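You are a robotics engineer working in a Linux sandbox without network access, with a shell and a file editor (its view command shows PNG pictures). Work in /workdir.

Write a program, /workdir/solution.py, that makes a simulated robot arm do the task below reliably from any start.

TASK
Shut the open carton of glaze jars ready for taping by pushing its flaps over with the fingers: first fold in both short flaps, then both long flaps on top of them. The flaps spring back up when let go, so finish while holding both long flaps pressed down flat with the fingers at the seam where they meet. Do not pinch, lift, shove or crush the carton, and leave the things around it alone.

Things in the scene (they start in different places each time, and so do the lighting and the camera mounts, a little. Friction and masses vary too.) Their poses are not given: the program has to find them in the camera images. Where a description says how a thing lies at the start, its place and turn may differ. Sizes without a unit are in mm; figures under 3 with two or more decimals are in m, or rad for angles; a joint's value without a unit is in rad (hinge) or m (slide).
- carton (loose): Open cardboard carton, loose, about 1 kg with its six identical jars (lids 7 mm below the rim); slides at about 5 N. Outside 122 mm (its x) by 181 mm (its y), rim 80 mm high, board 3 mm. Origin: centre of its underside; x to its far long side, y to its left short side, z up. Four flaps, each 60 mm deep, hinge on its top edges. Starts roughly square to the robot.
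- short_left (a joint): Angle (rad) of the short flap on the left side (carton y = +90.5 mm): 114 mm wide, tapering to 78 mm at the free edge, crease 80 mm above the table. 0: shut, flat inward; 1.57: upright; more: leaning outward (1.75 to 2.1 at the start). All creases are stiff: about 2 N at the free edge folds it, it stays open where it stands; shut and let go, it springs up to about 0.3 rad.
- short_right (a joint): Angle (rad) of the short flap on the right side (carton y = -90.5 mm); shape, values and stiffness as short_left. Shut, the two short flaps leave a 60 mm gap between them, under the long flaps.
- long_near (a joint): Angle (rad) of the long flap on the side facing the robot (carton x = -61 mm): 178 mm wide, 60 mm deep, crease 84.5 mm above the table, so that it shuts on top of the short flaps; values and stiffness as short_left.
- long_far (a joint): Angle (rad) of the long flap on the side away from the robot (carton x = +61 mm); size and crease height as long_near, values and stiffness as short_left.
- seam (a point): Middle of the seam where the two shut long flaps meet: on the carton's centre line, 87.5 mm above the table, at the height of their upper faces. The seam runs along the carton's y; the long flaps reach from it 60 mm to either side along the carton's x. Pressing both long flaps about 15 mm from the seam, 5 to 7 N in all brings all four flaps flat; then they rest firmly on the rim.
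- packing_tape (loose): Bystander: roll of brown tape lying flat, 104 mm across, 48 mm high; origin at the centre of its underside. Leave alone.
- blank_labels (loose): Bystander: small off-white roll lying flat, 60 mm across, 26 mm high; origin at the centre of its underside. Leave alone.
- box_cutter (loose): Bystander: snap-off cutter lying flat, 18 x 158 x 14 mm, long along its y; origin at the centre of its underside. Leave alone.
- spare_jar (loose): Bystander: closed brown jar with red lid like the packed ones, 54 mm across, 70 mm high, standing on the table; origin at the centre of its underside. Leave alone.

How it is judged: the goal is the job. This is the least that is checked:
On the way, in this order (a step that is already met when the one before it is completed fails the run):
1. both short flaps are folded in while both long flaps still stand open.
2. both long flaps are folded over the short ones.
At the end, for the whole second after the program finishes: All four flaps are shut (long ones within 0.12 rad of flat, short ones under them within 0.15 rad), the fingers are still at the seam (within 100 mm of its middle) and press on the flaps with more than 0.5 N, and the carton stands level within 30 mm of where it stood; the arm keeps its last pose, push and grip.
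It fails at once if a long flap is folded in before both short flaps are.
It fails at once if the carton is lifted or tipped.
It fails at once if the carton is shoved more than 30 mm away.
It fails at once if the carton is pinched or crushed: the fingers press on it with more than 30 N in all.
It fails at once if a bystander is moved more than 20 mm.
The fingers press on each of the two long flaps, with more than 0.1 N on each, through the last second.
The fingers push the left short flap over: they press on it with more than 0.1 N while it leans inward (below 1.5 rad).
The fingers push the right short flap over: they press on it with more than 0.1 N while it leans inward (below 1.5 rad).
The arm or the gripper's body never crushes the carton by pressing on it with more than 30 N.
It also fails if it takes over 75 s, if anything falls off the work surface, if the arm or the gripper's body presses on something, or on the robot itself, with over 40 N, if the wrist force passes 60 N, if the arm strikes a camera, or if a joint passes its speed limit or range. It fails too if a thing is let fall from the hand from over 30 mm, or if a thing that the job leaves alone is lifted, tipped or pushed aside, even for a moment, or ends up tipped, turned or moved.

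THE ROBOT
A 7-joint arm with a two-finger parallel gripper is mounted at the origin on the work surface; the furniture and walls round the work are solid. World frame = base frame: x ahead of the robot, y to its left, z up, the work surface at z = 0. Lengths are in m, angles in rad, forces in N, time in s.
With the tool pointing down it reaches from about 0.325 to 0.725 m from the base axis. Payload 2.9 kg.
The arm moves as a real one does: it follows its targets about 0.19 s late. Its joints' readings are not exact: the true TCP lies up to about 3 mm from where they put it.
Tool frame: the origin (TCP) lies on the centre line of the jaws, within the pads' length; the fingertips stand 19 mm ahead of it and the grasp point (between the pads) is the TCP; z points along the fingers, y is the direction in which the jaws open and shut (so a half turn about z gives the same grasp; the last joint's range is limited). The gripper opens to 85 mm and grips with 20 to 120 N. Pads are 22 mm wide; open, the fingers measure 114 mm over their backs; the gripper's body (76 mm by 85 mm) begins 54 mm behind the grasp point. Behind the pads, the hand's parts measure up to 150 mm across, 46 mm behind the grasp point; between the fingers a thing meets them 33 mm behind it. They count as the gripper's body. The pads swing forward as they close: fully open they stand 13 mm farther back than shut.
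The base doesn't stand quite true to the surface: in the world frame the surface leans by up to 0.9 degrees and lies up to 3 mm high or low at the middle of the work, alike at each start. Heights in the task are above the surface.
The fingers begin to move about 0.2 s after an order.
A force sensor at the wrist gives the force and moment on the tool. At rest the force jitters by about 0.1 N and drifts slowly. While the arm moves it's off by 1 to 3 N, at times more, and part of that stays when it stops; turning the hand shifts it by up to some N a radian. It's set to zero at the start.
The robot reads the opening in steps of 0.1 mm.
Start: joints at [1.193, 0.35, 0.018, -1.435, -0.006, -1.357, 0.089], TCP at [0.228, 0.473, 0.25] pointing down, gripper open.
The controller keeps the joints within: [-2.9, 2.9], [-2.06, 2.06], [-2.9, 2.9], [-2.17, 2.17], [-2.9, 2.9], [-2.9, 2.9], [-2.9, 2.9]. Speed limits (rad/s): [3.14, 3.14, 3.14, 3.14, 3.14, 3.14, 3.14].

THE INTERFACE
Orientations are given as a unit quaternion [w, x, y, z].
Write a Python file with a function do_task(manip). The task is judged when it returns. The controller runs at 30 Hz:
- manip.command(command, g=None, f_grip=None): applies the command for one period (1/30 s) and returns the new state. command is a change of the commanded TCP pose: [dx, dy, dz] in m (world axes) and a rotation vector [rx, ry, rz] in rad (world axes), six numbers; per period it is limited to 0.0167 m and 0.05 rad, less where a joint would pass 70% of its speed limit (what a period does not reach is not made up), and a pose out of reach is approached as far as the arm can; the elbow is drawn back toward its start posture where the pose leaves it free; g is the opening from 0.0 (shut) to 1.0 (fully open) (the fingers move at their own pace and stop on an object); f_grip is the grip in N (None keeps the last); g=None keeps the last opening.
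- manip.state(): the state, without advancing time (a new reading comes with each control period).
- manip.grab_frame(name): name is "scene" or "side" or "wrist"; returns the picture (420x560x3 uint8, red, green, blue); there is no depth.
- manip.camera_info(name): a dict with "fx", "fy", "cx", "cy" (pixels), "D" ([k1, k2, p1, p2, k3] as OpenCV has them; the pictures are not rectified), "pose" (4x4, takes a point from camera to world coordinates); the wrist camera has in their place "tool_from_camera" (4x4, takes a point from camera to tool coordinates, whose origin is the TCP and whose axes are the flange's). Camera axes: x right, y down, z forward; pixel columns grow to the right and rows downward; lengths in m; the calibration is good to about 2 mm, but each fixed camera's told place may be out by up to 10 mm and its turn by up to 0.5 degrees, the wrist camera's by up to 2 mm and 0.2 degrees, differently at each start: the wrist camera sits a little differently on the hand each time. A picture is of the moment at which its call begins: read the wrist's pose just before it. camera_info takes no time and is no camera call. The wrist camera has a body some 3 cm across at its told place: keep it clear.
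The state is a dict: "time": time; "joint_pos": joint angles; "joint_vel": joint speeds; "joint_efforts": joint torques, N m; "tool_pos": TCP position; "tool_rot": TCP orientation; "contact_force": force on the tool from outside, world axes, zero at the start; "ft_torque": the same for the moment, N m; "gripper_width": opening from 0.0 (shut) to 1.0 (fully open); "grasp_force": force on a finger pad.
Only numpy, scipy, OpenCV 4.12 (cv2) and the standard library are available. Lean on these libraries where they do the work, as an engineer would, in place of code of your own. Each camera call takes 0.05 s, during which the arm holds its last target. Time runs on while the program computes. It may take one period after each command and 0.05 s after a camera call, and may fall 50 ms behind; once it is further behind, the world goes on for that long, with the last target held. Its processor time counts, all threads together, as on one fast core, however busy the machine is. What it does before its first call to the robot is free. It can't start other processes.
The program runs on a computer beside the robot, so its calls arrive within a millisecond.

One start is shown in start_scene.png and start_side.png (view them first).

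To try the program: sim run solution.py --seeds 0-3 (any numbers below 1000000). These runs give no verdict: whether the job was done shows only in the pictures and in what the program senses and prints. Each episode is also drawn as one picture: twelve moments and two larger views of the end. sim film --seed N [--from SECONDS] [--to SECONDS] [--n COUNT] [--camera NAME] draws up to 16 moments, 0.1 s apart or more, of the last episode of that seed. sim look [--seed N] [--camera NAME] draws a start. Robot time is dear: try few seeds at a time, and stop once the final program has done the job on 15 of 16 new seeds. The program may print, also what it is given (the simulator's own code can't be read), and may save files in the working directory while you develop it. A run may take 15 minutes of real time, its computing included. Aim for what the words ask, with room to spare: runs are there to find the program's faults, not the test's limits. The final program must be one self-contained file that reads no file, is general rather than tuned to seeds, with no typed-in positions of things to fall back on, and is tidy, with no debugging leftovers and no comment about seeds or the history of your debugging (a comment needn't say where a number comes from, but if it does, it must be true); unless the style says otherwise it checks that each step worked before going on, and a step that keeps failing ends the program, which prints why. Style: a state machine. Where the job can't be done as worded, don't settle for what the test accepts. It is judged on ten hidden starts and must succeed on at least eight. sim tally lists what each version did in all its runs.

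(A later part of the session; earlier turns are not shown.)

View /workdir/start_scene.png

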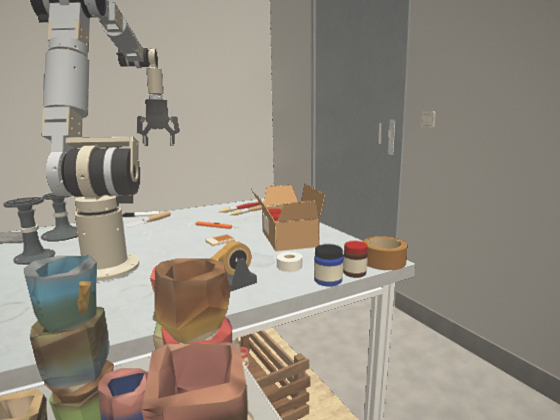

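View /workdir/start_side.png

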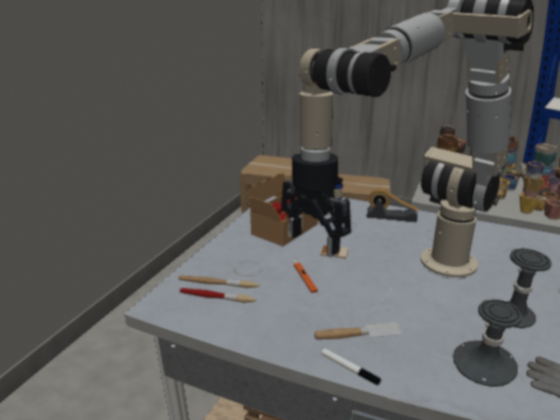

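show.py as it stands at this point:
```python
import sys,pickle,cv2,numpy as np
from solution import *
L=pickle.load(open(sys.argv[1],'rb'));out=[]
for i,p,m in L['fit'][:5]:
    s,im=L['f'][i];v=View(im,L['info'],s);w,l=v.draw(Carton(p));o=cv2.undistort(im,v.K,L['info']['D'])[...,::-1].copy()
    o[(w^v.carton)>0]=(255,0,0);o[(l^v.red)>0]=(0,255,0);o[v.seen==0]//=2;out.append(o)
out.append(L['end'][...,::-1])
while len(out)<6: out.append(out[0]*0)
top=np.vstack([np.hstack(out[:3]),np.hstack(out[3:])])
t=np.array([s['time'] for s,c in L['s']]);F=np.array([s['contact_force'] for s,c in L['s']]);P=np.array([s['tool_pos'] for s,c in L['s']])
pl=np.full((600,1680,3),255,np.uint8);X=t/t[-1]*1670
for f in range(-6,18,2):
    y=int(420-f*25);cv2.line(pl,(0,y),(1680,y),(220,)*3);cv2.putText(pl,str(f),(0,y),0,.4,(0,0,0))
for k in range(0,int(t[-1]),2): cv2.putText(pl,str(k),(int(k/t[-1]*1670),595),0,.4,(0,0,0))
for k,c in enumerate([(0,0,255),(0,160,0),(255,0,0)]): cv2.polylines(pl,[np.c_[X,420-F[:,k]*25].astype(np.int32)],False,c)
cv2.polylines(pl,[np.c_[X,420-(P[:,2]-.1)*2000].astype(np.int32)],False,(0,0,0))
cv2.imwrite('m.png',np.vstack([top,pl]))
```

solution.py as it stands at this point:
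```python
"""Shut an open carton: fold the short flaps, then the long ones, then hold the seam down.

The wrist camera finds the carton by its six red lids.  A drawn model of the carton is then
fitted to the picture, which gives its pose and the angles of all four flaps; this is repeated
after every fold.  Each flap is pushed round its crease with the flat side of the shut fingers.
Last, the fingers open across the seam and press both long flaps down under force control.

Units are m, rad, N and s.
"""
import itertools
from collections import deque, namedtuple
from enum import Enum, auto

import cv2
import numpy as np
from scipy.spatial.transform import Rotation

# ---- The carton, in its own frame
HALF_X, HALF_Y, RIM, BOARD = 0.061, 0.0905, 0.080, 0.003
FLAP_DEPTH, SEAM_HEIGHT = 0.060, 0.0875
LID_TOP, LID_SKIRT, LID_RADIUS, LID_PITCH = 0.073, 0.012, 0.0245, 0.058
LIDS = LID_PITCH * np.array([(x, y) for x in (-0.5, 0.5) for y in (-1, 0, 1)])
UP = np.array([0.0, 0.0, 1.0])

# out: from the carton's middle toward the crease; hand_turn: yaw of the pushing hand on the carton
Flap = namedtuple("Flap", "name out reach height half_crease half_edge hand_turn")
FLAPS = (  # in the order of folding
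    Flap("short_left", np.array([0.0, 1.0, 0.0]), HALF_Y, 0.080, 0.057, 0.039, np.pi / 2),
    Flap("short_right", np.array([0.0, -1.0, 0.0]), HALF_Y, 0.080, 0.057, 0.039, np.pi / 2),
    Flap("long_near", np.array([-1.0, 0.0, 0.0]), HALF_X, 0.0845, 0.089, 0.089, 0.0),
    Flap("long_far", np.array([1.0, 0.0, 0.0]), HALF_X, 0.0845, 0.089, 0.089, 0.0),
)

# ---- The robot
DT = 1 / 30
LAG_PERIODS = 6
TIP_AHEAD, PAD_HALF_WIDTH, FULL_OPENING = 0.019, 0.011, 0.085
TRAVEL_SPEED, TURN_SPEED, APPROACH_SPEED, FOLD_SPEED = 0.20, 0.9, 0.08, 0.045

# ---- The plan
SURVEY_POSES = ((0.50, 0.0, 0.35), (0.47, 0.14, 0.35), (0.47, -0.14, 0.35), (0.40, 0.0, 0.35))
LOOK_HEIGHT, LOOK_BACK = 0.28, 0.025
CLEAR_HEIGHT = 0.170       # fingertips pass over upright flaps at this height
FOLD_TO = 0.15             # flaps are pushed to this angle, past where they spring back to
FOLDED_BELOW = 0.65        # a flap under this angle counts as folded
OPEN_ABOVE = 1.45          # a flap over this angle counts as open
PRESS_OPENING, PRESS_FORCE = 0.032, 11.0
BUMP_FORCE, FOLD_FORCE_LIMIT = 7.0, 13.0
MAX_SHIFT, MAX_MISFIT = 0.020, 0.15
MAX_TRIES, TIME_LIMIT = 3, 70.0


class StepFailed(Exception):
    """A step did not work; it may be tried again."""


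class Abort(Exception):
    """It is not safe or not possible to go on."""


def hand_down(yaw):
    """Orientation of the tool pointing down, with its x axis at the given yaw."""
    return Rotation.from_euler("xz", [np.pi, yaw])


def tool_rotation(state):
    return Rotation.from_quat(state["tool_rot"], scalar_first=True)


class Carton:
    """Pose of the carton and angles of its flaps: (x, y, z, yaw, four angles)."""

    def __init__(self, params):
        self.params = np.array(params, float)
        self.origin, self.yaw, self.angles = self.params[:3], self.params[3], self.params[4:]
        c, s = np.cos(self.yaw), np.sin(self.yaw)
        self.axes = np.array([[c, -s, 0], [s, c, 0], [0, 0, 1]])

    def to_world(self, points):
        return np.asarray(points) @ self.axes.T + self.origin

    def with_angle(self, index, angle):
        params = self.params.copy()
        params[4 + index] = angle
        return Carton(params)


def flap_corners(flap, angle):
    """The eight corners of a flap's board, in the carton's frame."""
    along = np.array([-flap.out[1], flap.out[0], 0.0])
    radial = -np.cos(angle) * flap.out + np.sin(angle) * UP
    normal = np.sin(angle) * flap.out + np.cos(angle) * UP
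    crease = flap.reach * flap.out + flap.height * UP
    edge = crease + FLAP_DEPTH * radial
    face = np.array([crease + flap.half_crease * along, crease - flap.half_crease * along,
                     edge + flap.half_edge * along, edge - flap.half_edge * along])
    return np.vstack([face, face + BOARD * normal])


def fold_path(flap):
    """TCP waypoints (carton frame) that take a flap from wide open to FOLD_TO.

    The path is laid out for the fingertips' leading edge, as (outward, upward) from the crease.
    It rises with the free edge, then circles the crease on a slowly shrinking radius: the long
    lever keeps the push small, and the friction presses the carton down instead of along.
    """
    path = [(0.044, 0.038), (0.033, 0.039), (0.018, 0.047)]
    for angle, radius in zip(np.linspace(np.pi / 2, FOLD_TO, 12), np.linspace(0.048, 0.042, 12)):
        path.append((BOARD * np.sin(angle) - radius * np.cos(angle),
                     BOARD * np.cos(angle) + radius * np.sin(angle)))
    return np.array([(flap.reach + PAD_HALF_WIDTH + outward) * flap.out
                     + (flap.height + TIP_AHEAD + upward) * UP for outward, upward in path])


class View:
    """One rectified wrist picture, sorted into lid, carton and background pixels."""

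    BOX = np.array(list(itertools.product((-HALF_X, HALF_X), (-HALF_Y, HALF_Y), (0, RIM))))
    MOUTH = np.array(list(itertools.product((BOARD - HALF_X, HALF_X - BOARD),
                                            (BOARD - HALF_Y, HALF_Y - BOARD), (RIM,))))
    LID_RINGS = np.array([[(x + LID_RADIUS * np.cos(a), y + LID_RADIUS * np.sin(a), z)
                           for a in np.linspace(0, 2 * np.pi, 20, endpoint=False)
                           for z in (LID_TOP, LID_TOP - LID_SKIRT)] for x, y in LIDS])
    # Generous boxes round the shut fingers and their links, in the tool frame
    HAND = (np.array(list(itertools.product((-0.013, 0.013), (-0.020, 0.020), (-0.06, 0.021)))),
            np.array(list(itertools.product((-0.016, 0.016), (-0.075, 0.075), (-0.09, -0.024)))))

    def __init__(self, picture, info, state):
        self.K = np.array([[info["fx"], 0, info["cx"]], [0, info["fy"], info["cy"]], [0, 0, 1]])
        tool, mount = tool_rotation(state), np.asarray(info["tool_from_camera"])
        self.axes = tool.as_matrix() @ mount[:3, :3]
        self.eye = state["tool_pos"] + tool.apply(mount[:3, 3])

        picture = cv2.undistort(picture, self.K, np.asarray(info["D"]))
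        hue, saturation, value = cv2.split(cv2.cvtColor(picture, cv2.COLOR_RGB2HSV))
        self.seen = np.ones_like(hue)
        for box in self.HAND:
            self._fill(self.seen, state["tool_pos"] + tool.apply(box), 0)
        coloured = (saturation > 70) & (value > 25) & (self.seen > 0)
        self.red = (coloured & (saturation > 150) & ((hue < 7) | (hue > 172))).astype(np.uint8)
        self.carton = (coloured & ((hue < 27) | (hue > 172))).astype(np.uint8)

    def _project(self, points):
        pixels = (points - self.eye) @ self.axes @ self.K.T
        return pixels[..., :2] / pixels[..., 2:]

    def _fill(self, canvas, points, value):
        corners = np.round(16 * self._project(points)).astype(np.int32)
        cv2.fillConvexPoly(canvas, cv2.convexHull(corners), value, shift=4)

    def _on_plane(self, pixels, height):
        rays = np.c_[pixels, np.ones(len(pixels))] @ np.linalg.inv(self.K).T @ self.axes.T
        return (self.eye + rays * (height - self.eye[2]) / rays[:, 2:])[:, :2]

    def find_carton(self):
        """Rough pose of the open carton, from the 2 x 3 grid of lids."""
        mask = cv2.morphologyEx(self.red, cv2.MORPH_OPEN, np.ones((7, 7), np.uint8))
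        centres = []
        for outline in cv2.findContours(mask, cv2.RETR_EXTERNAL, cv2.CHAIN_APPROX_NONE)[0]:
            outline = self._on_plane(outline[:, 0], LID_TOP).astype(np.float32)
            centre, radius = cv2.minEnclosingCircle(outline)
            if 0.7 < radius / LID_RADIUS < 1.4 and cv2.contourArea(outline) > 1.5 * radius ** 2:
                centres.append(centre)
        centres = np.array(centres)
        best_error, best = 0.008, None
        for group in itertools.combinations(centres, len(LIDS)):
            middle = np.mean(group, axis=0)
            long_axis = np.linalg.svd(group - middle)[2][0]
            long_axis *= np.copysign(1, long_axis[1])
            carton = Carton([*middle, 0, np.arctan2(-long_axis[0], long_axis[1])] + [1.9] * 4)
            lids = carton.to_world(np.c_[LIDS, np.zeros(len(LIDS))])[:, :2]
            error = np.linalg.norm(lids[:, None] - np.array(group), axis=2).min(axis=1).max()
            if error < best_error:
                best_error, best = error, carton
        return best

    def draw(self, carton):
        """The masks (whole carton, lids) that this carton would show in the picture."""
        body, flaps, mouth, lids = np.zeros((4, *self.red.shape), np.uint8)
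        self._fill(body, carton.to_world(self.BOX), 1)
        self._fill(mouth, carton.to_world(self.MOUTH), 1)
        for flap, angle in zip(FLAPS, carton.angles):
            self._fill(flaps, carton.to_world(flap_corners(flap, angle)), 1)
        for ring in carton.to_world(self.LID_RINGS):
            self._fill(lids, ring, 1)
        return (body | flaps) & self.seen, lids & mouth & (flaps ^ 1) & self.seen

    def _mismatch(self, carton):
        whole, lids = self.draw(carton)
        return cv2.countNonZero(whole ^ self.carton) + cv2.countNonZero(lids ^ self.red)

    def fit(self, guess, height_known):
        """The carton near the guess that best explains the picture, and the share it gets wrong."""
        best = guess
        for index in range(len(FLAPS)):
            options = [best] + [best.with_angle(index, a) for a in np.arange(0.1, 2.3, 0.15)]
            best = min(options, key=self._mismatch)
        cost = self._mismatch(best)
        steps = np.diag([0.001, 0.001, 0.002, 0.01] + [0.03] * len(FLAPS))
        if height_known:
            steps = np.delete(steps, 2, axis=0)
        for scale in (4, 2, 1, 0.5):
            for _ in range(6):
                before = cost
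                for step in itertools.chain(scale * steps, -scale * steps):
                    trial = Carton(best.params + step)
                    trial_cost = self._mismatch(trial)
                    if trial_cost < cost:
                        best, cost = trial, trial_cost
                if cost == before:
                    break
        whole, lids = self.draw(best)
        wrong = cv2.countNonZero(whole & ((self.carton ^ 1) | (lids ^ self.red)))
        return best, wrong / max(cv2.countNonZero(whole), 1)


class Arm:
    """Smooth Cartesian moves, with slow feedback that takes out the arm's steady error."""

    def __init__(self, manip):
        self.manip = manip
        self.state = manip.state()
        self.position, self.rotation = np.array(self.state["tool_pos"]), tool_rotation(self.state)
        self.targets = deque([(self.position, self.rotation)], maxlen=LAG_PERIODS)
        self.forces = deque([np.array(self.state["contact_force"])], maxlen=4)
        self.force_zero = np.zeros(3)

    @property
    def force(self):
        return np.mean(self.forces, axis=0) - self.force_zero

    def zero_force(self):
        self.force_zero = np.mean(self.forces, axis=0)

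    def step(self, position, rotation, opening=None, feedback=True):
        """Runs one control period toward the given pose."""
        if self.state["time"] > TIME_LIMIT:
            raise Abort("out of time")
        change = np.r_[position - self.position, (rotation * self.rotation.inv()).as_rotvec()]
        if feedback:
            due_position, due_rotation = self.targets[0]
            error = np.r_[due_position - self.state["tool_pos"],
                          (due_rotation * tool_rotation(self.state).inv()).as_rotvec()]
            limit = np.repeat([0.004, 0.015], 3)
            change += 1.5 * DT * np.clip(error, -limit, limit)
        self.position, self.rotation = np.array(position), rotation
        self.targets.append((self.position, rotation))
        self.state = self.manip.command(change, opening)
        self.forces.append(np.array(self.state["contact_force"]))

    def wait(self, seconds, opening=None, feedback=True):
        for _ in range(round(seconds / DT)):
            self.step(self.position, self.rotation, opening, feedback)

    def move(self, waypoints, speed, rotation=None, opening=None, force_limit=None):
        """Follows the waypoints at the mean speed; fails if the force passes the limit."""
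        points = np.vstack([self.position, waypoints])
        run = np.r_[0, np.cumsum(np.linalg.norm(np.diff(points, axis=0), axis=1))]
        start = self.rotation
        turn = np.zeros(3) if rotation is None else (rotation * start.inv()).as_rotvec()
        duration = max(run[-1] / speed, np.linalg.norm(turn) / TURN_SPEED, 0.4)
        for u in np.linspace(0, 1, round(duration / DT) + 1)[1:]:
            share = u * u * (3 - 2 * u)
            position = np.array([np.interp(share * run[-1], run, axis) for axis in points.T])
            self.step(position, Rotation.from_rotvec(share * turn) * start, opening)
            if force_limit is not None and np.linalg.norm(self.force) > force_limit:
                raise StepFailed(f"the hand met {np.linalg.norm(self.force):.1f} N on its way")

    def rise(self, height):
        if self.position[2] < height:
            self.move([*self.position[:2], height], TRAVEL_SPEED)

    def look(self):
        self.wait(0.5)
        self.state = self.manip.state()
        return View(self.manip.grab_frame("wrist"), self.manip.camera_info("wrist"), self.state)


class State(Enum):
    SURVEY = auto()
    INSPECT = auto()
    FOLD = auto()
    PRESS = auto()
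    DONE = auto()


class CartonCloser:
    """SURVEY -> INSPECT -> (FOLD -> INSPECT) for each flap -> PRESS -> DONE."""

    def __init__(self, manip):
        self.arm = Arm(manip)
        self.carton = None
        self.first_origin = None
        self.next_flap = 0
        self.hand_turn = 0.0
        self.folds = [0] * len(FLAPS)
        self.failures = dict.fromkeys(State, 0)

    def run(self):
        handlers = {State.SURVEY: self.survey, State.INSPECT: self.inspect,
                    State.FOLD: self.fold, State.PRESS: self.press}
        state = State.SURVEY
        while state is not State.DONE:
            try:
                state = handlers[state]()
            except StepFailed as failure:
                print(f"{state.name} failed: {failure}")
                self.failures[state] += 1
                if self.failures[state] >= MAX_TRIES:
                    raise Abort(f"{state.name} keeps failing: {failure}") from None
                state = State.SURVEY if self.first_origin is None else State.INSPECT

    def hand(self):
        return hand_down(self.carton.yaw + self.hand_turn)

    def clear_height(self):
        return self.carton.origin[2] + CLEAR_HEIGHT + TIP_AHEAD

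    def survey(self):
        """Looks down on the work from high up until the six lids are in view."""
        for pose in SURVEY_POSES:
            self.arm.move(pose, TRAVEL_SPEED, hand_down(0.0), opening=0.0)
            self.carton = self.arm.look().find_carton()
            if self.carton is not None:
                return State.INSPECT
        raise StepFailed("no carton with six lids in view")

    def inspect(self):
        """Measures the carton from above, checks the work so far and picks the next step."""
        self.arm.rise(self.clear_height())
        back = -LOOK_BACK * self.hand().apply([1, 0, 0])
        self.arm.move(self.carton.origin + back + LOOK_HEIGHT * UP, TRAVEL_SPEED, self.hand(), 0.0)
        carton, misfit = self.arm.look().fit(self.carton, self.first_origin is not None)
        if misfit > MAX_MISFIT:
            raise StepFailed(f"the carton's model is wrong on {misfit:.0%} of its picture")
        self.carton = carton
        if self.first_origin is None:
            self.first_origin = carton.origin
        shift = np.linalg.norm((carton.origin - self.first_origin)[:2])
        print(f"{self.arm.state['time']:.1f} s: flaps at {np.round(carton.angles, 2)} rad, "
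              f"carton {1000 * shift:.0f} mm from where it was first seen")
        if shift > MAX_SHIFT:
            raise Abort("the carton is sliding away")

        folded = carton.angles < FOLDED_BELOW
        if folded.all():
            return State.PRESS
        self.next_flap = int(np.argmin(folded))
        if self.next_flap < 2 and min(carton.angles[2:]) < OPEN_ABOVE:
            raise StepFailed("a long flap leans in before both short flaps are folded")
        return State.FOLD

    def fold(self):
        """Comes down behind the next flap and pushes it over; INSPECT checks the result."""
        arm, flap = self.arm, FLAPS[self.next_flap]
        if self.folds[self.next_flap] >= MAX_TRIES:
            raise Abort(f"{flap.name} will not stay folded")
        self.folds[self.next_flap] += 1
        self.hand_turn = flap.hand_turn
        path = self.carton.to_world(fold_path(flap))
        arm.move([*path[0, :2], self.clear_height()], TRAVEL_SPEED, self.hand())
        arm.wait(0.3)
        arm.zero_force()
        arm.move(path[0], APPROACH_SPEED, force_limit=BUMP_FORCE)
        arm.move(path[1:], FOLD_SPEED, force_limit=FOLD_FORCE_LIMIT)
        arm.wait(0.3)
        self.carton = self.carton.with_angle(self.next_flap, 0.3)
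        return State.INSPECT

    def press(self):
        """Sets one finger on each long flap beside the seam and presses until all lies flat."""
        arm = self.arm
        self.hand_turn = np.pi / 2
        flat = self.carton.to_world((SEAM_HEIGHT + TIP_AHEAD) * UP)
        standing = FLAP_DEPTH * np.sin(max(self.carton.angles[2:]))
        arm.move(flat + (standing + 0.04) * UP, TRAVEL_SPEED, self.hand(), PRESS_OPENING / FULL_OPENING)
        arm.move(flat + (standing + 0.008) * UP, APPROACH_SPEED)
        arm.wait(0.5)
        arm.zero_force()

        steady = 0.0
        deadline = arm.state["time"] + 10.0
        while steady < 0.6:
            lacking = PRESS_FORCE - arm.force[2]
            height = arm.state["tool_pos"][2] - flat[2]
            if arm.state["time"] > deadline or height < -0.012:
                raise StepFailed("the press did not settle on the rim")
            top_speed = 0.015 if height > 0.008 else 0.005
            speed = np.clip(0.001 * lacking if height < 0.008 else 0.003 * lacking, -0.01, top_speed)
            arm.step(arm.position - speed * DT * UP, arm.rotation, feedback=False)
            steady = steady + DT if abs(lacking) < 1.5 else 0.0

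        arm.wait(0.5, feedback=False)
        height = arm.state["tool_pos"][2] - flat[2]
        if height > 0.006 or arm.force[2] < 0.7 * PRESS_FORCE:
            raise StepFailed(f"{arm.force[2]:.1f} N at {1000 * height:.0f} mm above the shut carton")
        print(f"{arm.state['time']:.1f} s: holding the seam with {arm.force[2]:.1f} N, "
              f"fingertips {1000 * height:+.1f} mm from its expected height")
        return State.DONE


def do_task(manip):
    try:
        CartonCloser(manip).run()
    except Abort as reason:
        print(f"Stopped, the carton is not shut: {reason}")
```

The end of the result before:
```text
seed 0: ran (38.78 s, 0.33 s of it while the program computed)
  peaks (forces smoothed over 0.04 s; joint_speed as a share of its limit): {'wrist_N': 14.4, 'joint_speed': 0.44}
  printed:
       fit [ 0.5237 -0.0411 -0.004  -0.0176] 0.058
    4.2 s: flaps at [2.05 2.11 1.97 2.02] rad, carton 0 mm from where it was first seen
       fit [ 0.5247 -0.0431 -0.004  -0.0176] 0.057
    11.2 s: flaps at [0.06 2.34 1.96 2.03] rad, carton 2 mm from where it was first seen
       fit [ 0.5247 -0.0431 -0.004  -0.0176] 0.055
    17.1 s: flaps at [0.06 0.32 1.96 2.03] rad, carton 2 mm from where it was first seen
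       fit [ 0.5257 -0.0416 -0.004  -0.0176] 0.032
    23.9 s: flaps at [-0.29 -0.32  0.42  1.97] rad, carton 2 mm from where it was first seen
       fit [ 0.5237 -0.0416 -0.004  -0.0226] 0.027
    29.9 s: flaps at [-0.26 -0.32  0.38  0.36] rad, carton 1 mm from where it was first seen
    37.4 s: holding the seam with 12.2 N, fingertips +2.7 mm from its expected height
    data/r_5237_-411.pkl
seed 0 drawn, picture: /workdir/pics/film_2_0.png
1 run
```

```bash
cd /workdir; python3 show.py data/r_5237_-411.pkl; sim film --seed 0 --from 5 --to 38.7 --n 16 --camera side
```

View /workdir/m.png

View /workdir/pics/film_2_0.png

```text
picture: /workdir/pics/part_0_0.png
```

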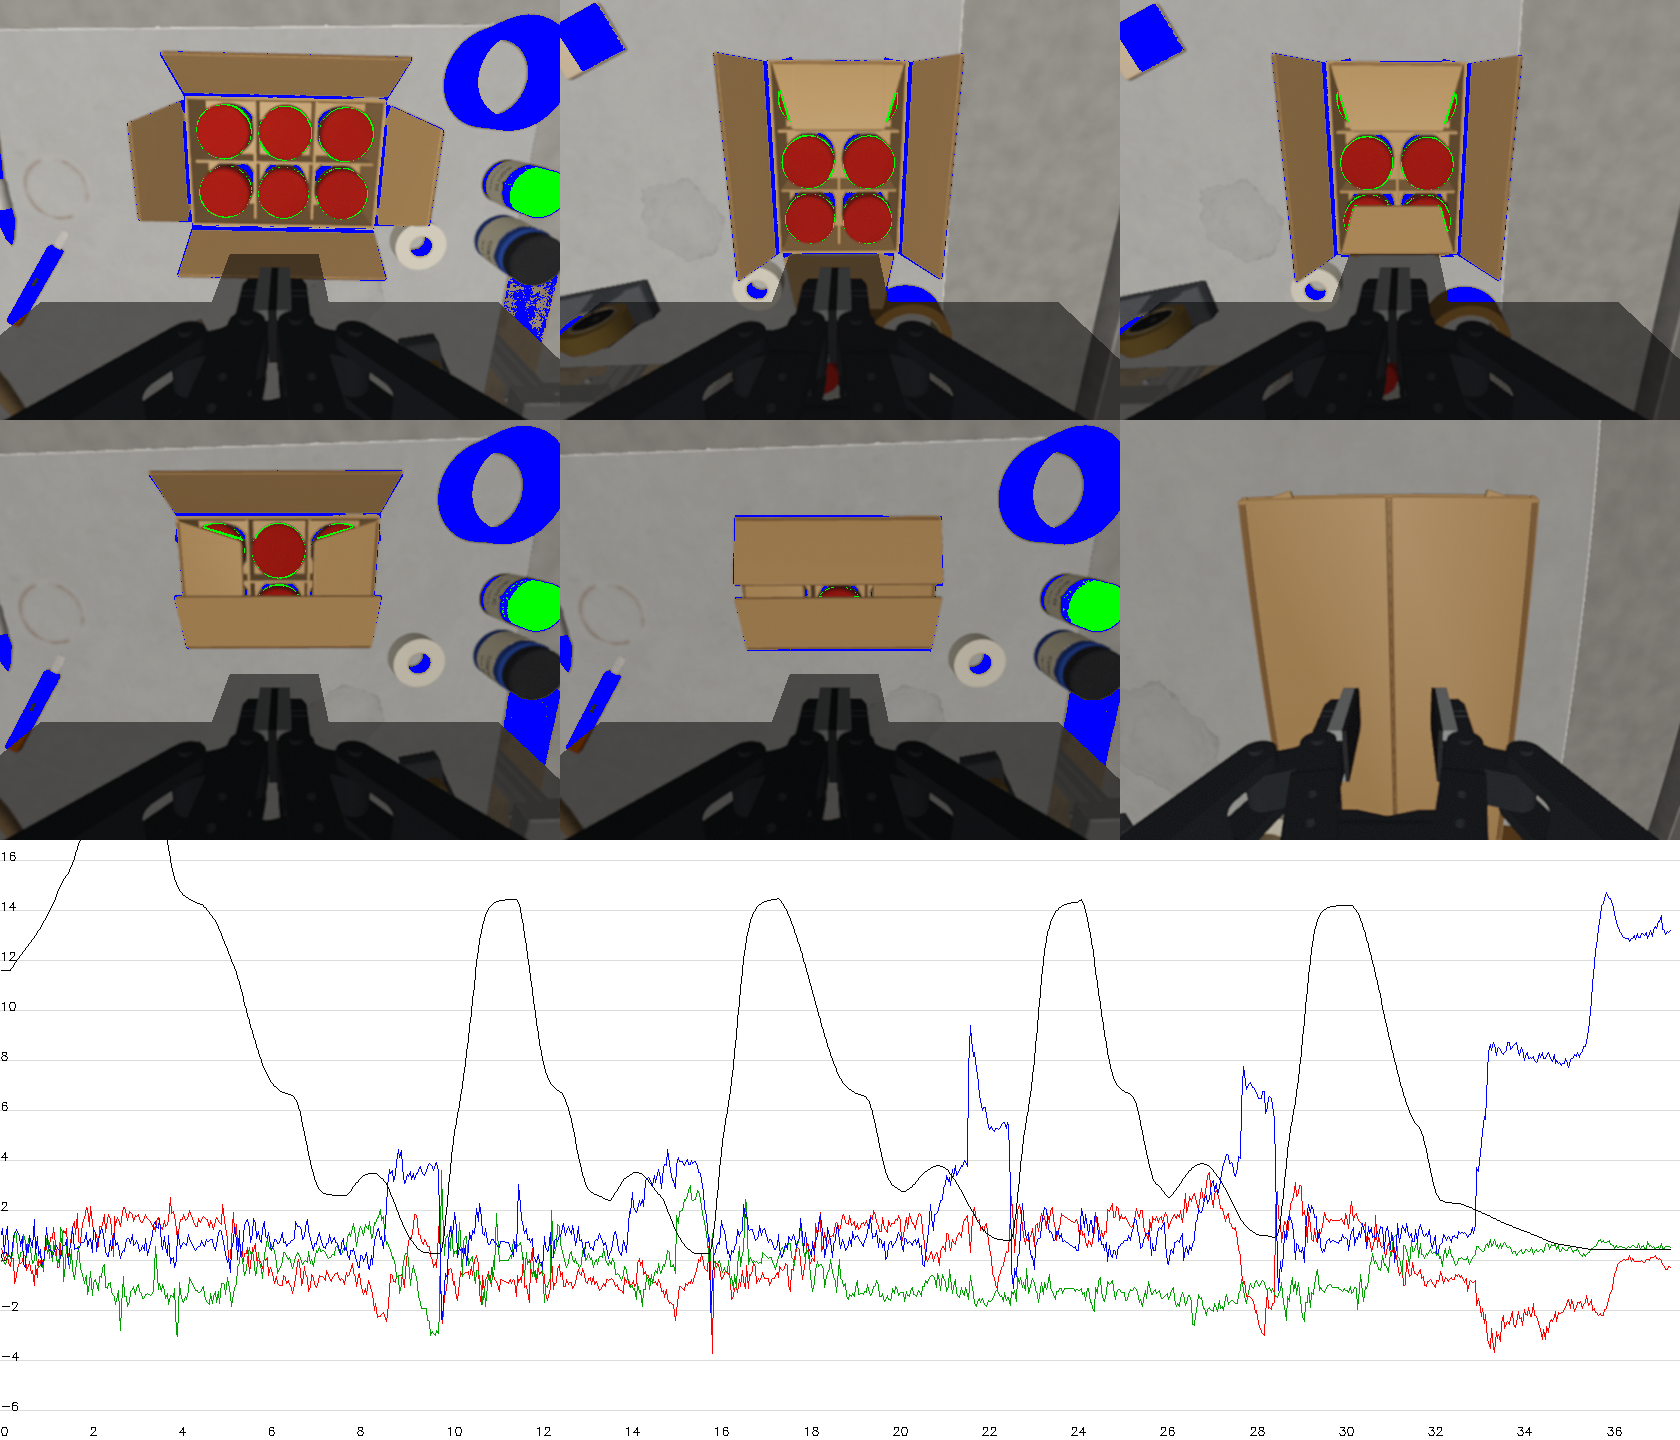

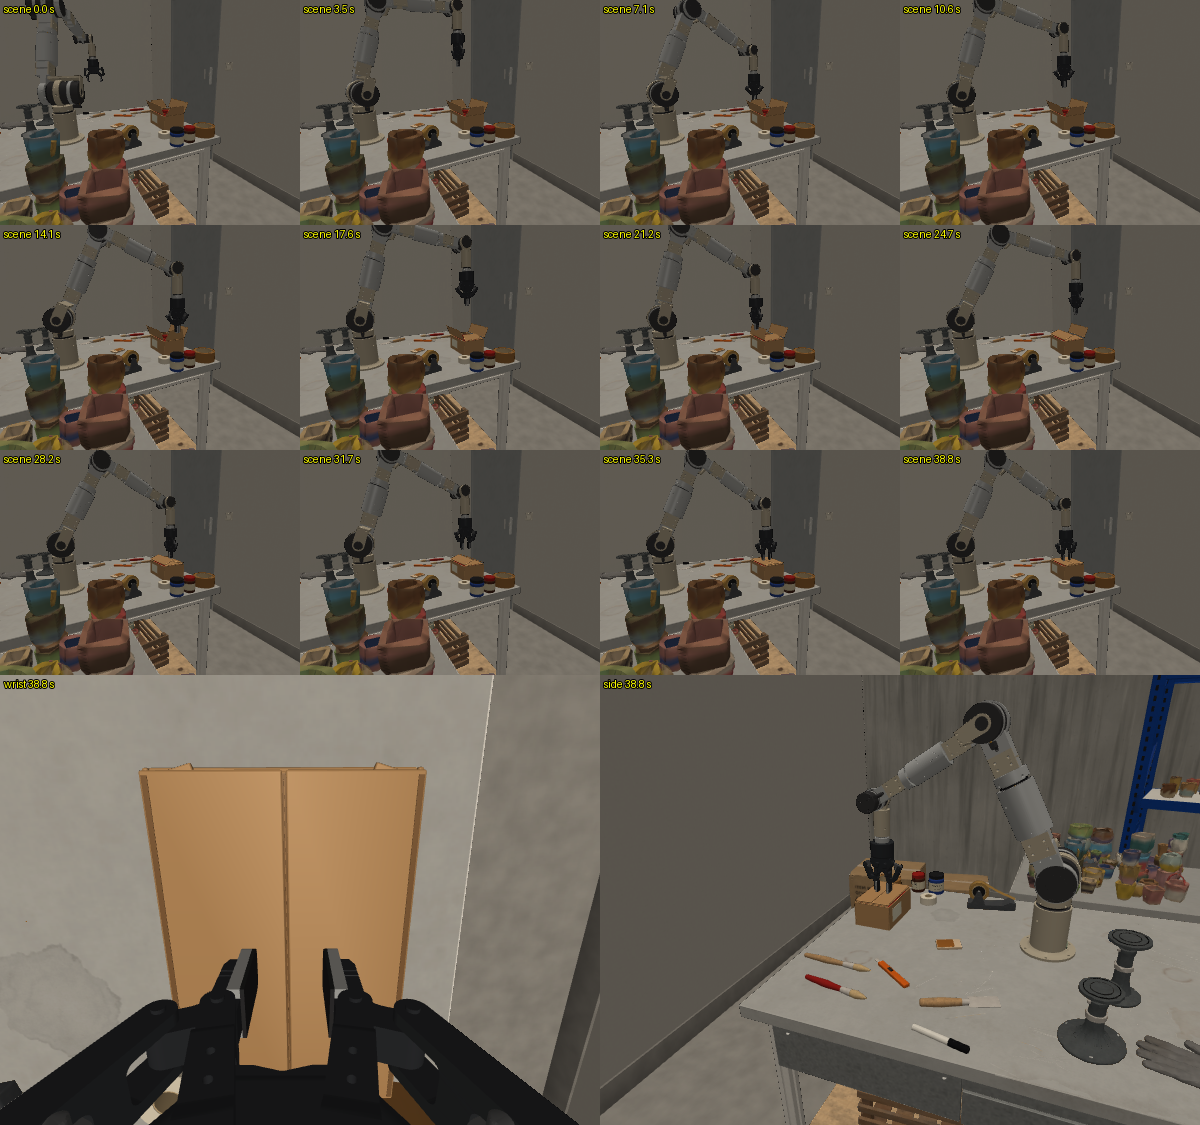

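```bash
cd /workdir; cat > a3.py <<'E'
import sys,pickle,cv2,numpy as np
from solution import *
L=pickle.load(open(sys.argv[1],'rb'));out=[]
for k,ang in ((0,None),(2,[.3,.3,1.96,2.03]),(3,[.25,.25,.42,1.97]),(4,[.25,.25,.38,.36])):
    i,p,m=L['fit'][k];p=p.copy()
    if ang:p[4:]=ang
    s,im=L['f'][i];v=View(im,L['info'],s);o=cv2.undistort(im,v.K,L['info']['D'])[...,::-1].copy()
    o=cv2.resize(o,None,fx=3,fy=3,interpolation=cv2.INTER_CUBIC);c=Carton(p)
    for f,a in zip(FLAPS,c.angles):
        q=(v._project(c.to_world(flap_corners(f,a)))*3+1).round().astype(np.int32);cv2.polylines(o,[cv2.convexHull(q)],True,(255,255,0))
    for r in c.to_world(View.LID_RINGS): cv2.polylines(o,[cv2.convexHull((v._project(r)*3+1).round().astype(np.int32))],True,(0,255,0))
    out.append(o[120:870,360:1360])
cv2.imwrite('m.png',np.vstack([np.hstack(out[:2]),np.hstack(out[2:])]))
E
python3 a3.py data/r_5237_-411.pkl
```

View /workdir/m.png

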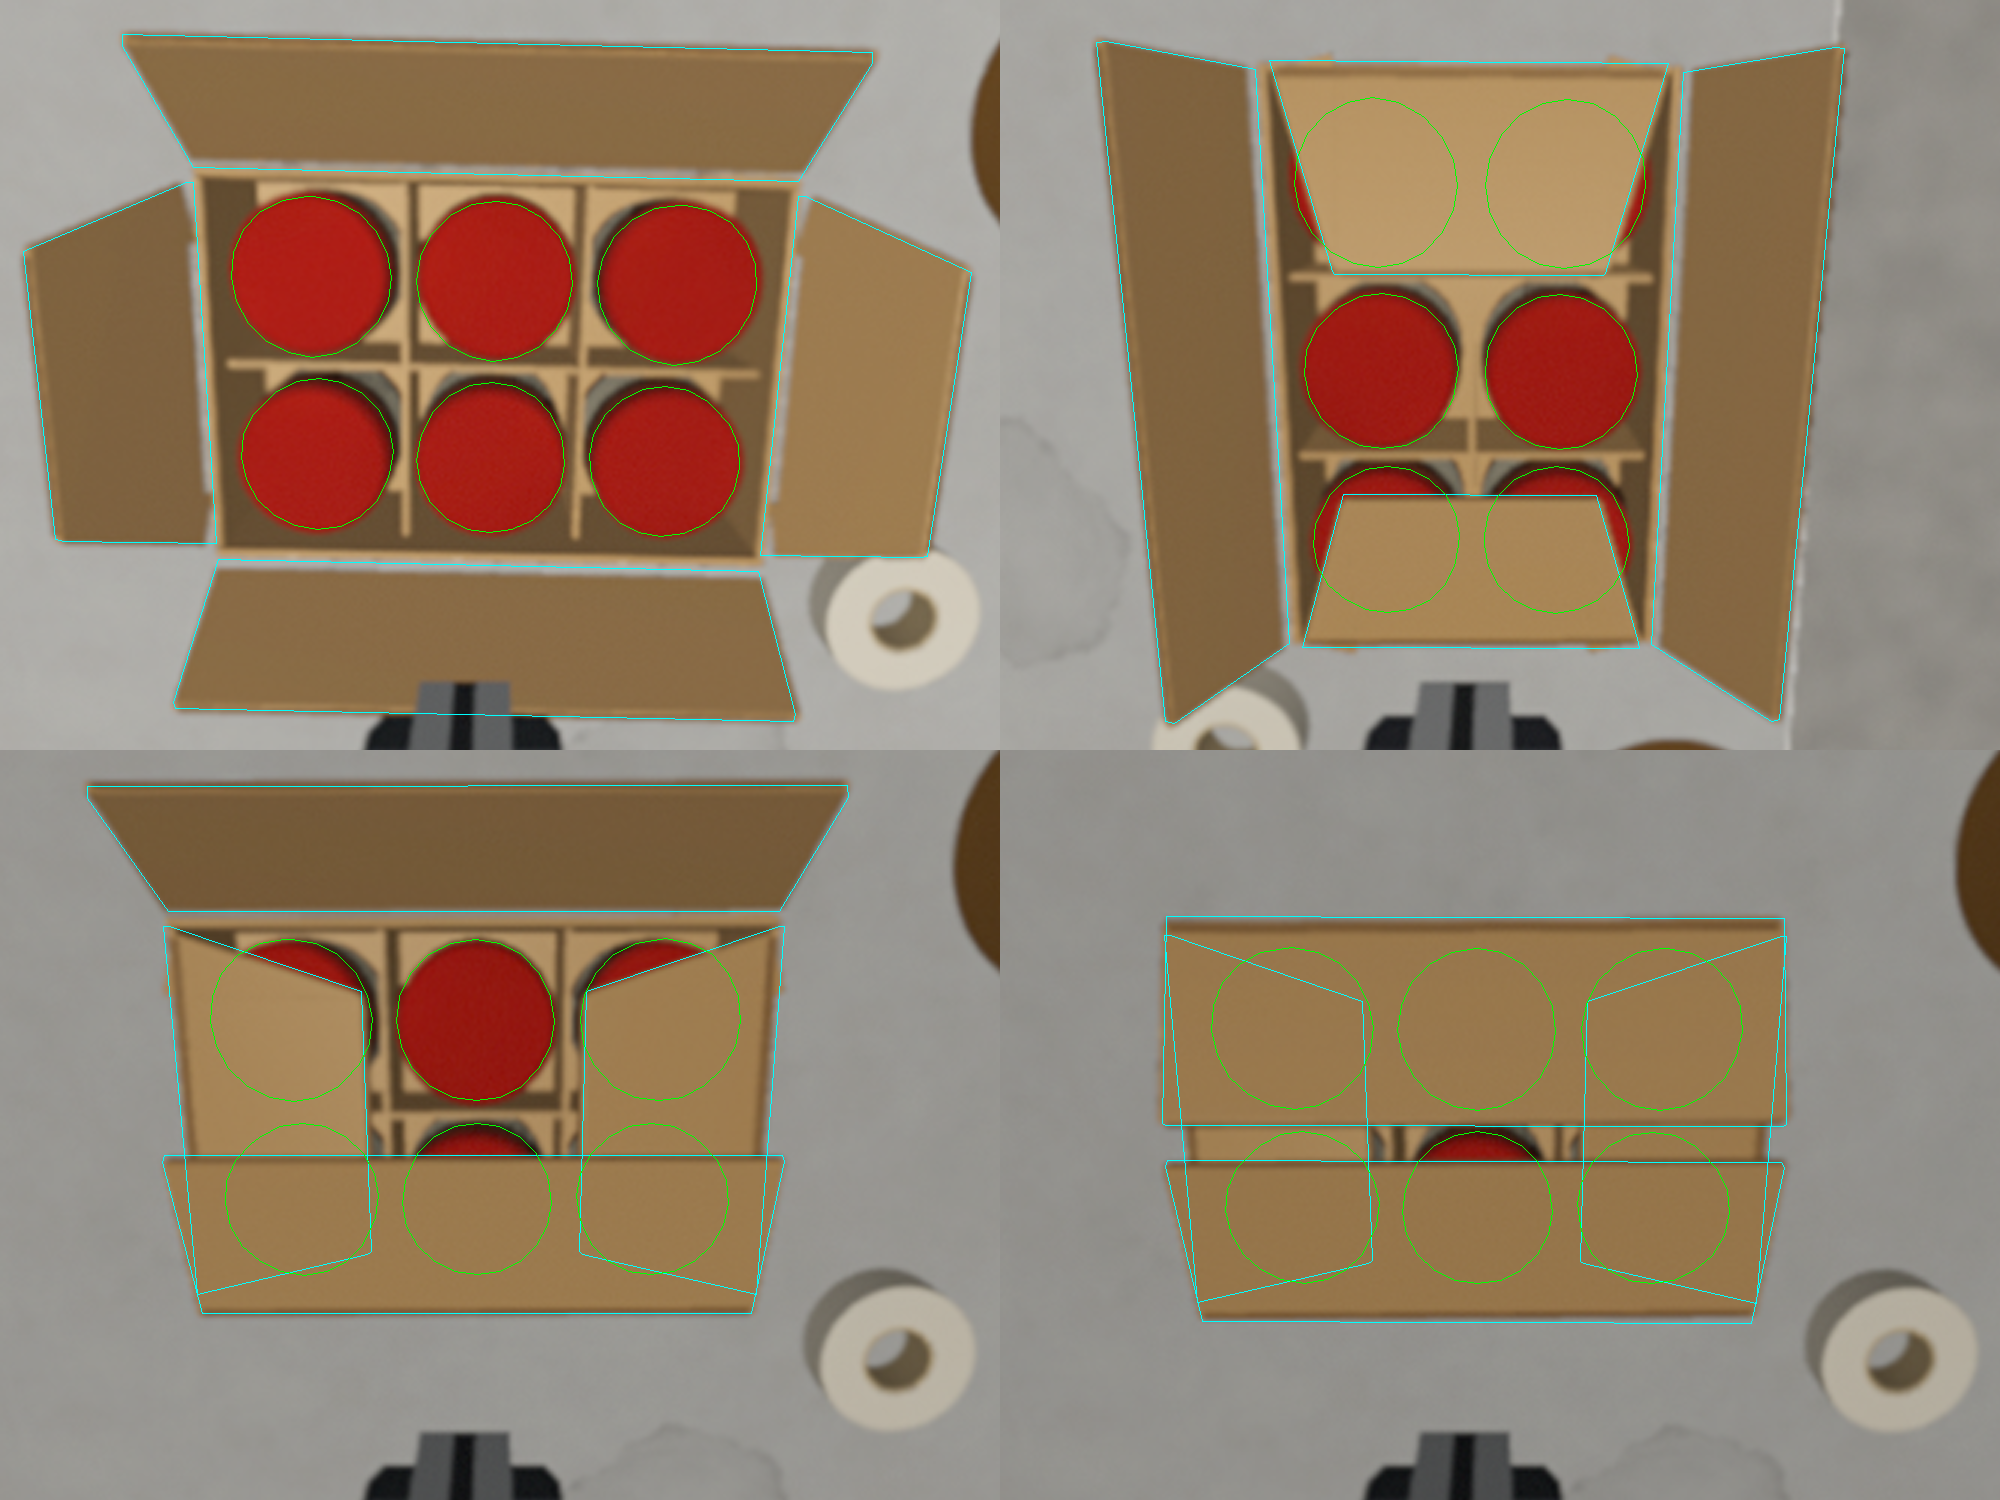

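```bash
cd /workdir; python3 - <<'E'
s=open('solution.py').read()
s=s.replace("""        corners = np.round(16 * self._project(points)).astype(np.int32)
        cv2.fillConvexPoly(canvas, cv2.convexHull(corners), value, shift=4)
""","""        corners = self._project(points)
        corners -= 0.5 * np.sign(corners - corners.mean(axis=0))  # OpenCV fills the outline too
        cv2.fillConvexPoly(canvas, cv2.convexHull(np.round(16 * corners).astype(np.int32)), value, shift=4)
""")
s=s.replace("""        self.params = np.array(params, float)
""","""        self.params = np.r_[params[:4], np.clip(params[4:], 0.0, 2.3)]
""")
open('solution.py','w').write(s)
E
cat > a4.py <<'E'
import sys,pickle,cv2,numpy as np
from solution import *
np.set_printoptions(precision=4,suppress=True)
L=pickle.load(open(sys.argv[1],'rb'))
for R,S in ((.0245,.012),(.025,.012),(.025,.006),(.0255,.012),(.0255,.006)):
  View.LID_RINGS = np.array([[(x + R * np.cos(a), y + R * np.sin(a), z) for a in np.linspace(0, 2 * np.pi, 20, endpoint=False) for z in (LID_TOP, LID_TOP - S)] for x, y in LIDS])
  print(R,S);c=View(L['f'][0][1],L['info'],L['f'][0][0]).find_carton()
  for k,(i,p,m) in enumerate(L['fit']):
    s,im=L['f'][i];v=View(im,L['info'],s)
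    if k:c=c.with_angle(k-1,.3)
    c,m=v.fit(c,k>0);print(c.params,round(m,3),v._mismatch(c))
E
python3 a4.py data/r_5237_-411.pkl
```

```text
0.0245 0.012
[ 0.5247 -0.0411 -0.001  -0.0176  2.02    2.08    1.96    2.005 ] 0.059 19414
[ 0.5252 -0.0431 -0.001  -0.0176  0.075   2.185   1.96    2.005 ] 0.058 6410
[ 0.5252 -0.0431 -0.001  -0.0176  0.075   0.28    1.96    2.005 ] 0.055 6170
[ 0.5257 -0.0416 -0.001  -0.0126  0.      0.      0.385   1.975 ] 0.039 19586
[ 0.5237 -0.0416 -0.001  -0.0126  0.      0.      0.355   0.3   ] 0.031 18887
0.025 0.012
[ 0.5247 -0.0411 -0.001  -0.0176  2.02    2.08    1.96    2.005 ] 0.054 19138
[ 0.5252 -0.0431 -0.001  -0.0176  0.075   2.185   1.96    2.005 ] 0.056 6327
[ 0.5252 -0.0426 -0.001  -0.0176  0.03    0.28    1.96    2.005 ] 0.052 6029
[ 0.5252 -0.0416 -0.001  -0.0176  0.      0.      0.37    1.99  ] 0.034 19391
[ 0.5232 -0.0416 -0.001  -0.0176  0.      0.      0.34    0.3   ] 0.027 18802
0.025 0.006
[ 0.5247 -0.0411 -0.001  -0.0176  2.02    2.08    1.96    2.005 ] 0.057 19329
[ 0.5252 -0.0426 -0.001  -0.0176  0.      2.11    1.96    2.005 ] 0.059 6498
[ 0.5252 -0.0421 -0.001  -0.0176  0.03    0.3     1.96    2.005 ] 0.056 6209
[ 0.5257 -0.0416 -0.001  -0.0126  0.07    0.      0.385   1.975 ] 0.04 19612
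[ 0.5237 -0.0416 -0.001  -0.0126  0.      0.      0.355   0.3   ] 0.031 18901
0.0255 0.012
[ 0.5242 -0.0411 -0.001  -0.0176  2.02    2.08    1.96    2.005 ] 0.053 19153
[ 0.5247 -0.0421 -0.001  -0.0176  0.01    2.185   1.945   2.02  ] 0.054 6229
[ 0.5247 -0.0426 -0.001  -0.0176  0.      0.285   1.945   2.02  ] 0.049 5878
[ 0.5252 -0.0416 -0.001  -0.0176  0.      0.      0.37    1.99  ] 0.036 19459
[ 0.5232 -0.0416 -0.001  -0.0176  0.      0.      0.34    0.3   ] 0.026 18775
0.0255 0.006
[ 0.5247 -0.0411 -0.001  -0.0176  2.02    2.08    1.96    2.005 ] 0.056 19252
[ 0.5252 -0.0421 -0.001  -0.0176  0.      2.11    1.96    2.005 ] 0.058 6464
[ 0.5252 -0.0421 -0.001  -0.0176  0.03    0.3     1.96    2.005 ] 0.054 6124
[ 0.5252 -0.0416 -0.001  -0.0176  0.04    0.      0.37    1.99  ] 0.036 19460
[ 0.5232 -0.0416 -0.001  -0.0176  0.      0.      0.34    0.3   ] 0.028 18808
```

```bash
cd /workdir; python3 - <<'E'
s=open('solution.py').read()
def rep(a,b):
    global s
    assert a in s,a
    s=s.replace(a,b)
rep("0.073, 0.012, 0.0245","0.073, 0.012, 0.025")
rep('''    def fit(self, guess, height_known):
        """The carton near the guess that best explains the picture, and the share it gets wrong."""
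        best = guess
        for index in range(len(FLAPS)):
''','''    def fit(self, guess, free_flaps, free_height):
        """The carton near the guess that best explains the picture, and the share it gets wrong."""
        best = guess
        for index in free_flaps:
''')
rep('''        steps = np.diag([0.001, 0.001, 0.002, 0.01] + [0.03] * len(FLAPS))
        if height_known:
            steps = np.delete(steps, 2, axis=0)
''','''        free = ([0, 1, 2, 3] if free_height else [0, 1, 3]) + [4 + index for index in free_flaps]
        steps = np.diag([0.001, 0.001, 0.002, 0.01] + [0.03] * len(FLAPS))[free]
''')
rep('''        carton, misfit = self.arm.look().fit(self.carton, self.first_origin is not None)
''','''        # The height is best seen with all lids in view; long flaps hide the short ones under them.
        free_flaps = LONG if self.next_flap in LONG else SHORT + LONG
        carton, misfit = self.arm.look().fit(self.carton, free_flaps, self.first_origin is None)
''')
rep("if self.next_flap < 2 and min(carton.angles[2:]) < OPEN_ABOVE:","if self.next_flap in SHORT and carton.angles[LONG].min() < OPEN_ABOVE:")
rep("max(self.carton.angles[2:])","self.carton.angles[LONG].max()")
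rep(''')

# ---- The robot''',''')
SHORT, LONG = [0, 1], [2, 3]

# ---- The robot''')
rep("0.032, 11.0","0.032, 14.0")
rep("7.0, 13.0","7.0, 16.0")
rep('''    def rise(self, height):''','''    def arrive(self):
        """Waits until the hand stands at its target, then takes the force there as zero."""
        self.wait(0.3)
        deadline = self.state["time"] + 2.0
        while np.linalg.norm(self.position - self.state["tool_pos"]) > 0.002:
            if self.state["time"] > deadline:
                raise StepFailed("the hand does not reach its place")
            self.wait(DT)
        self.force_zero = np.mean(self.forces, axis=0)

    def rise(self, height):''')
rep('''    def zero_force(self):
        self.force_zero = np.mean(self.forces, axis=0)

''','')
rep('''        arm.wait(0.3)
        arm.zero_force()
''','''        arm.arrive()
''')
rep('''        arm.wait(0.5)
        arm.zero_force()
''','''        arm.arrive()
''')
rep('''            top_speed = 0.015 if height > 0.008 else 0.005
            speed = np.clip(0.001 * lacking if height < 0.008 else 0.003 * lacking, -0.01, top_speed)
''','''            speed = np.clip(PRESS_GAIN * lacking, -0.01, 0.015)
''')
rep("BUMP_FORCE, FOLD","PRESS_GAIN = 0.0008        # m/s of descent per N still lacking\nBUMP_FORCE, FOLD")
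rep("height > 0.006 or","height > 0.007 or")
open('solution.py','w').write(s)
E
cat solution.py tail.py > dbg.py; sim run dbg.py --seeds 1-4
```

```text
seed 1: ran (44.15 s, 0.28 s of it while the program computed)
  peaks (forces smoothed over 0.04 s; joint_speed as a share of its limit): {'wrist_N': 16.46, 'joint_speed': 0.42}
  printed:
       fit [0.4528 0.1826 0.     0.6812] 0.041
    5.9 s: flaps at [1.85 1.9  2.03 1.9 ] rad, carton 0 mm from where it was first seen
       fit [0.4543 0.1791 0.     0.6862] 0.047
    13.5 s: flaps at [0.38 2.08 2.03 1.9 ] rad, carton 4 mm from where it was first seen
       fit [0.4543 0.1791 0.     0.6862] 0.046
    19.4 s: flaps at [0.34 0.25 2.03 1.9 ] rad, carton 4 mm from where it was first seen
       fit [0.4543 0.1831 0.     0.6862] 0.041
    27.1 s: flaps at [0.34 0.25 0.39 1.87] rad, carton 2 mm from where it was first seen
       fit [0.4523 0.1831 0.     0.6862] 0.026
    33.0 s: flaps at [0.34 0.25 0.34 0.26] rad, carton 1 mm from where it was first seen
    42.8 s: holding the seam with 12.7 N, fingertips +0.0 mm from its expected height
    data/r_4527_1825.pkl
seed 2: ran (43.63 s, 0.28 s of it while the program computed)
  peaks (forces smoothed over 0.04 s; joint_speed as a share of its limit): {'wrist_N': 16.61, 'joint_speed': 0.45}
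  printed:
       fit [ 0.5283 -0.0047  0.     -0.1525] 0.053
    4.2 s: flaps at [1.93 1.99 1.81 1.75] rad, carton 0 mm from where it was first seen
       fit [ 0.5293 -0.0057  0.     -0.1525] 0.066
    11.9 s: flaps at [0.12 2.11 1.8  1.75] rad, carton 1 mm from where it was first seen
       fit [ 0.5293 -0.0052  0.     -0.1525] 0.061
    17.8 s: flaps at [0.02 0.28 1.8  1.75] rad, carton 1 mm from where it was first seen
       fit [ 0.5283 -0.0047  0.     -0.1525] 0.047
    25.6 s: flaps at [0.02 0.28 0.34 1.75] rad, carton 0 mm from where it was first seen
       fit [ 0.5263 -0.0047  0.     -0.1475] 0.032
    32.4 s: flaps at [0.02 0.28 0.31 0.32] rad, carton 2 mm from where it was first seen
    42.3 s: holding the seam with 14.8 N, fingertips -1.2 mm from its expected height
    data/r_5283_-47.pkl
seed 3: ran (43.64 s, 0.36 s of it while the program computed)
  peaks (forces smoothed over 0.04 s; joint_speed as a share of its limit): {'wrist_N': 16.71, 'joint_speed': 0.45}
  printed:
       fit [ 0.5207 -0.0287 -0.002  -0.2338] 0.053
    4.2 s: flaps at [1.78 1.91 1.93 1.81] rad, carton 0 mm from where it was first seen
       fit [ 0.5202 -0.0287 -0.002  -0.2338] 0.055
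    11.9 s: flaps at [0.19 1.93 1.92 1.81] rad, carton 0 mm from where it was first seen
       fit [ 0.5202 -0.0287 -0.002  -0.2338] 0.051
    17.8 s: flaps at [0.   0.32 1.92 1.81] rad, carton 0 mm from where it was first seen
       fit [ 0.5212 -0.0292 -0.002  -0.2338] 0.035
    25.6 s: flaps at [0.   0.32 0.38 1.81] rad, carton 1 mm from where it was first seen
       fit [ 0.5212 -0.0292 -0.002  -0.2238] 0.027
    32.5 s: flaps at [0.   0.32 0.38 0.34] rad, carton 1 mm from where it was first seen
    42.3 s: holding the seam with 14.1 N, fingertips +0.6 mm from its expected height
    data/r_5206_-287.pkl
seed 4: ran (42.95 s, 0.27 s of it while the program computed)
  peaks (forces smoothed over 0.04 s; joint_speed as a share of its limit): {'wrist_N': 16.56, 'joint_speed': 0.46}
  printed:
       fit [ 0.5191  0.1465 -0.006  -0.0436] 0.058
    4.7 s: flaps at [2.   1.92 2.05 1.84] rad, carton 0 mm from where it was first seen
       fit [ 0.5191  0.1455 -0.006  -0.0436] 0.05
    12.4 s: flaps at [0.22 2.02 2.05 1.84] rad, carton 1 mm from where it was first seen
       fit [ 0.5191  0.1455 -0.006  -0.0436] 0.049
    18.2 s: flaps at [0.19 0.3  2.05 1.84] rad, carton 1 mm from where it was first seen
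       fit [ 0.5206  0.146  -0.006  -0.0436] 0.029
    26.1 s: flaps at [0.19 0.3  0.4  1.81] rad, carton 2 mm from where it was first seen
       fit [ 0.5191  0.1465 -0.006  -0.0386] 0.015
    32.1 s: flaps at [0.19 0.3  0.36 0.45] rad, carton 0 mm from where it was first seen
    41.6 s: holding the seam with 14.5 N, fingertips +5.6 mm from its expected height
    data/r_5191_1465.pkl
seed 1 drawn, picture: /workdir/pics/film_6_1.png
seed 2 drawn, picture: /workdir/pics/film_6_2.png
seed 3 drawn, picture: /workdir/pics/film_6_3.png
seed 4 drawn, picture: /workdir/pics/film_6_4.png
4 run
```

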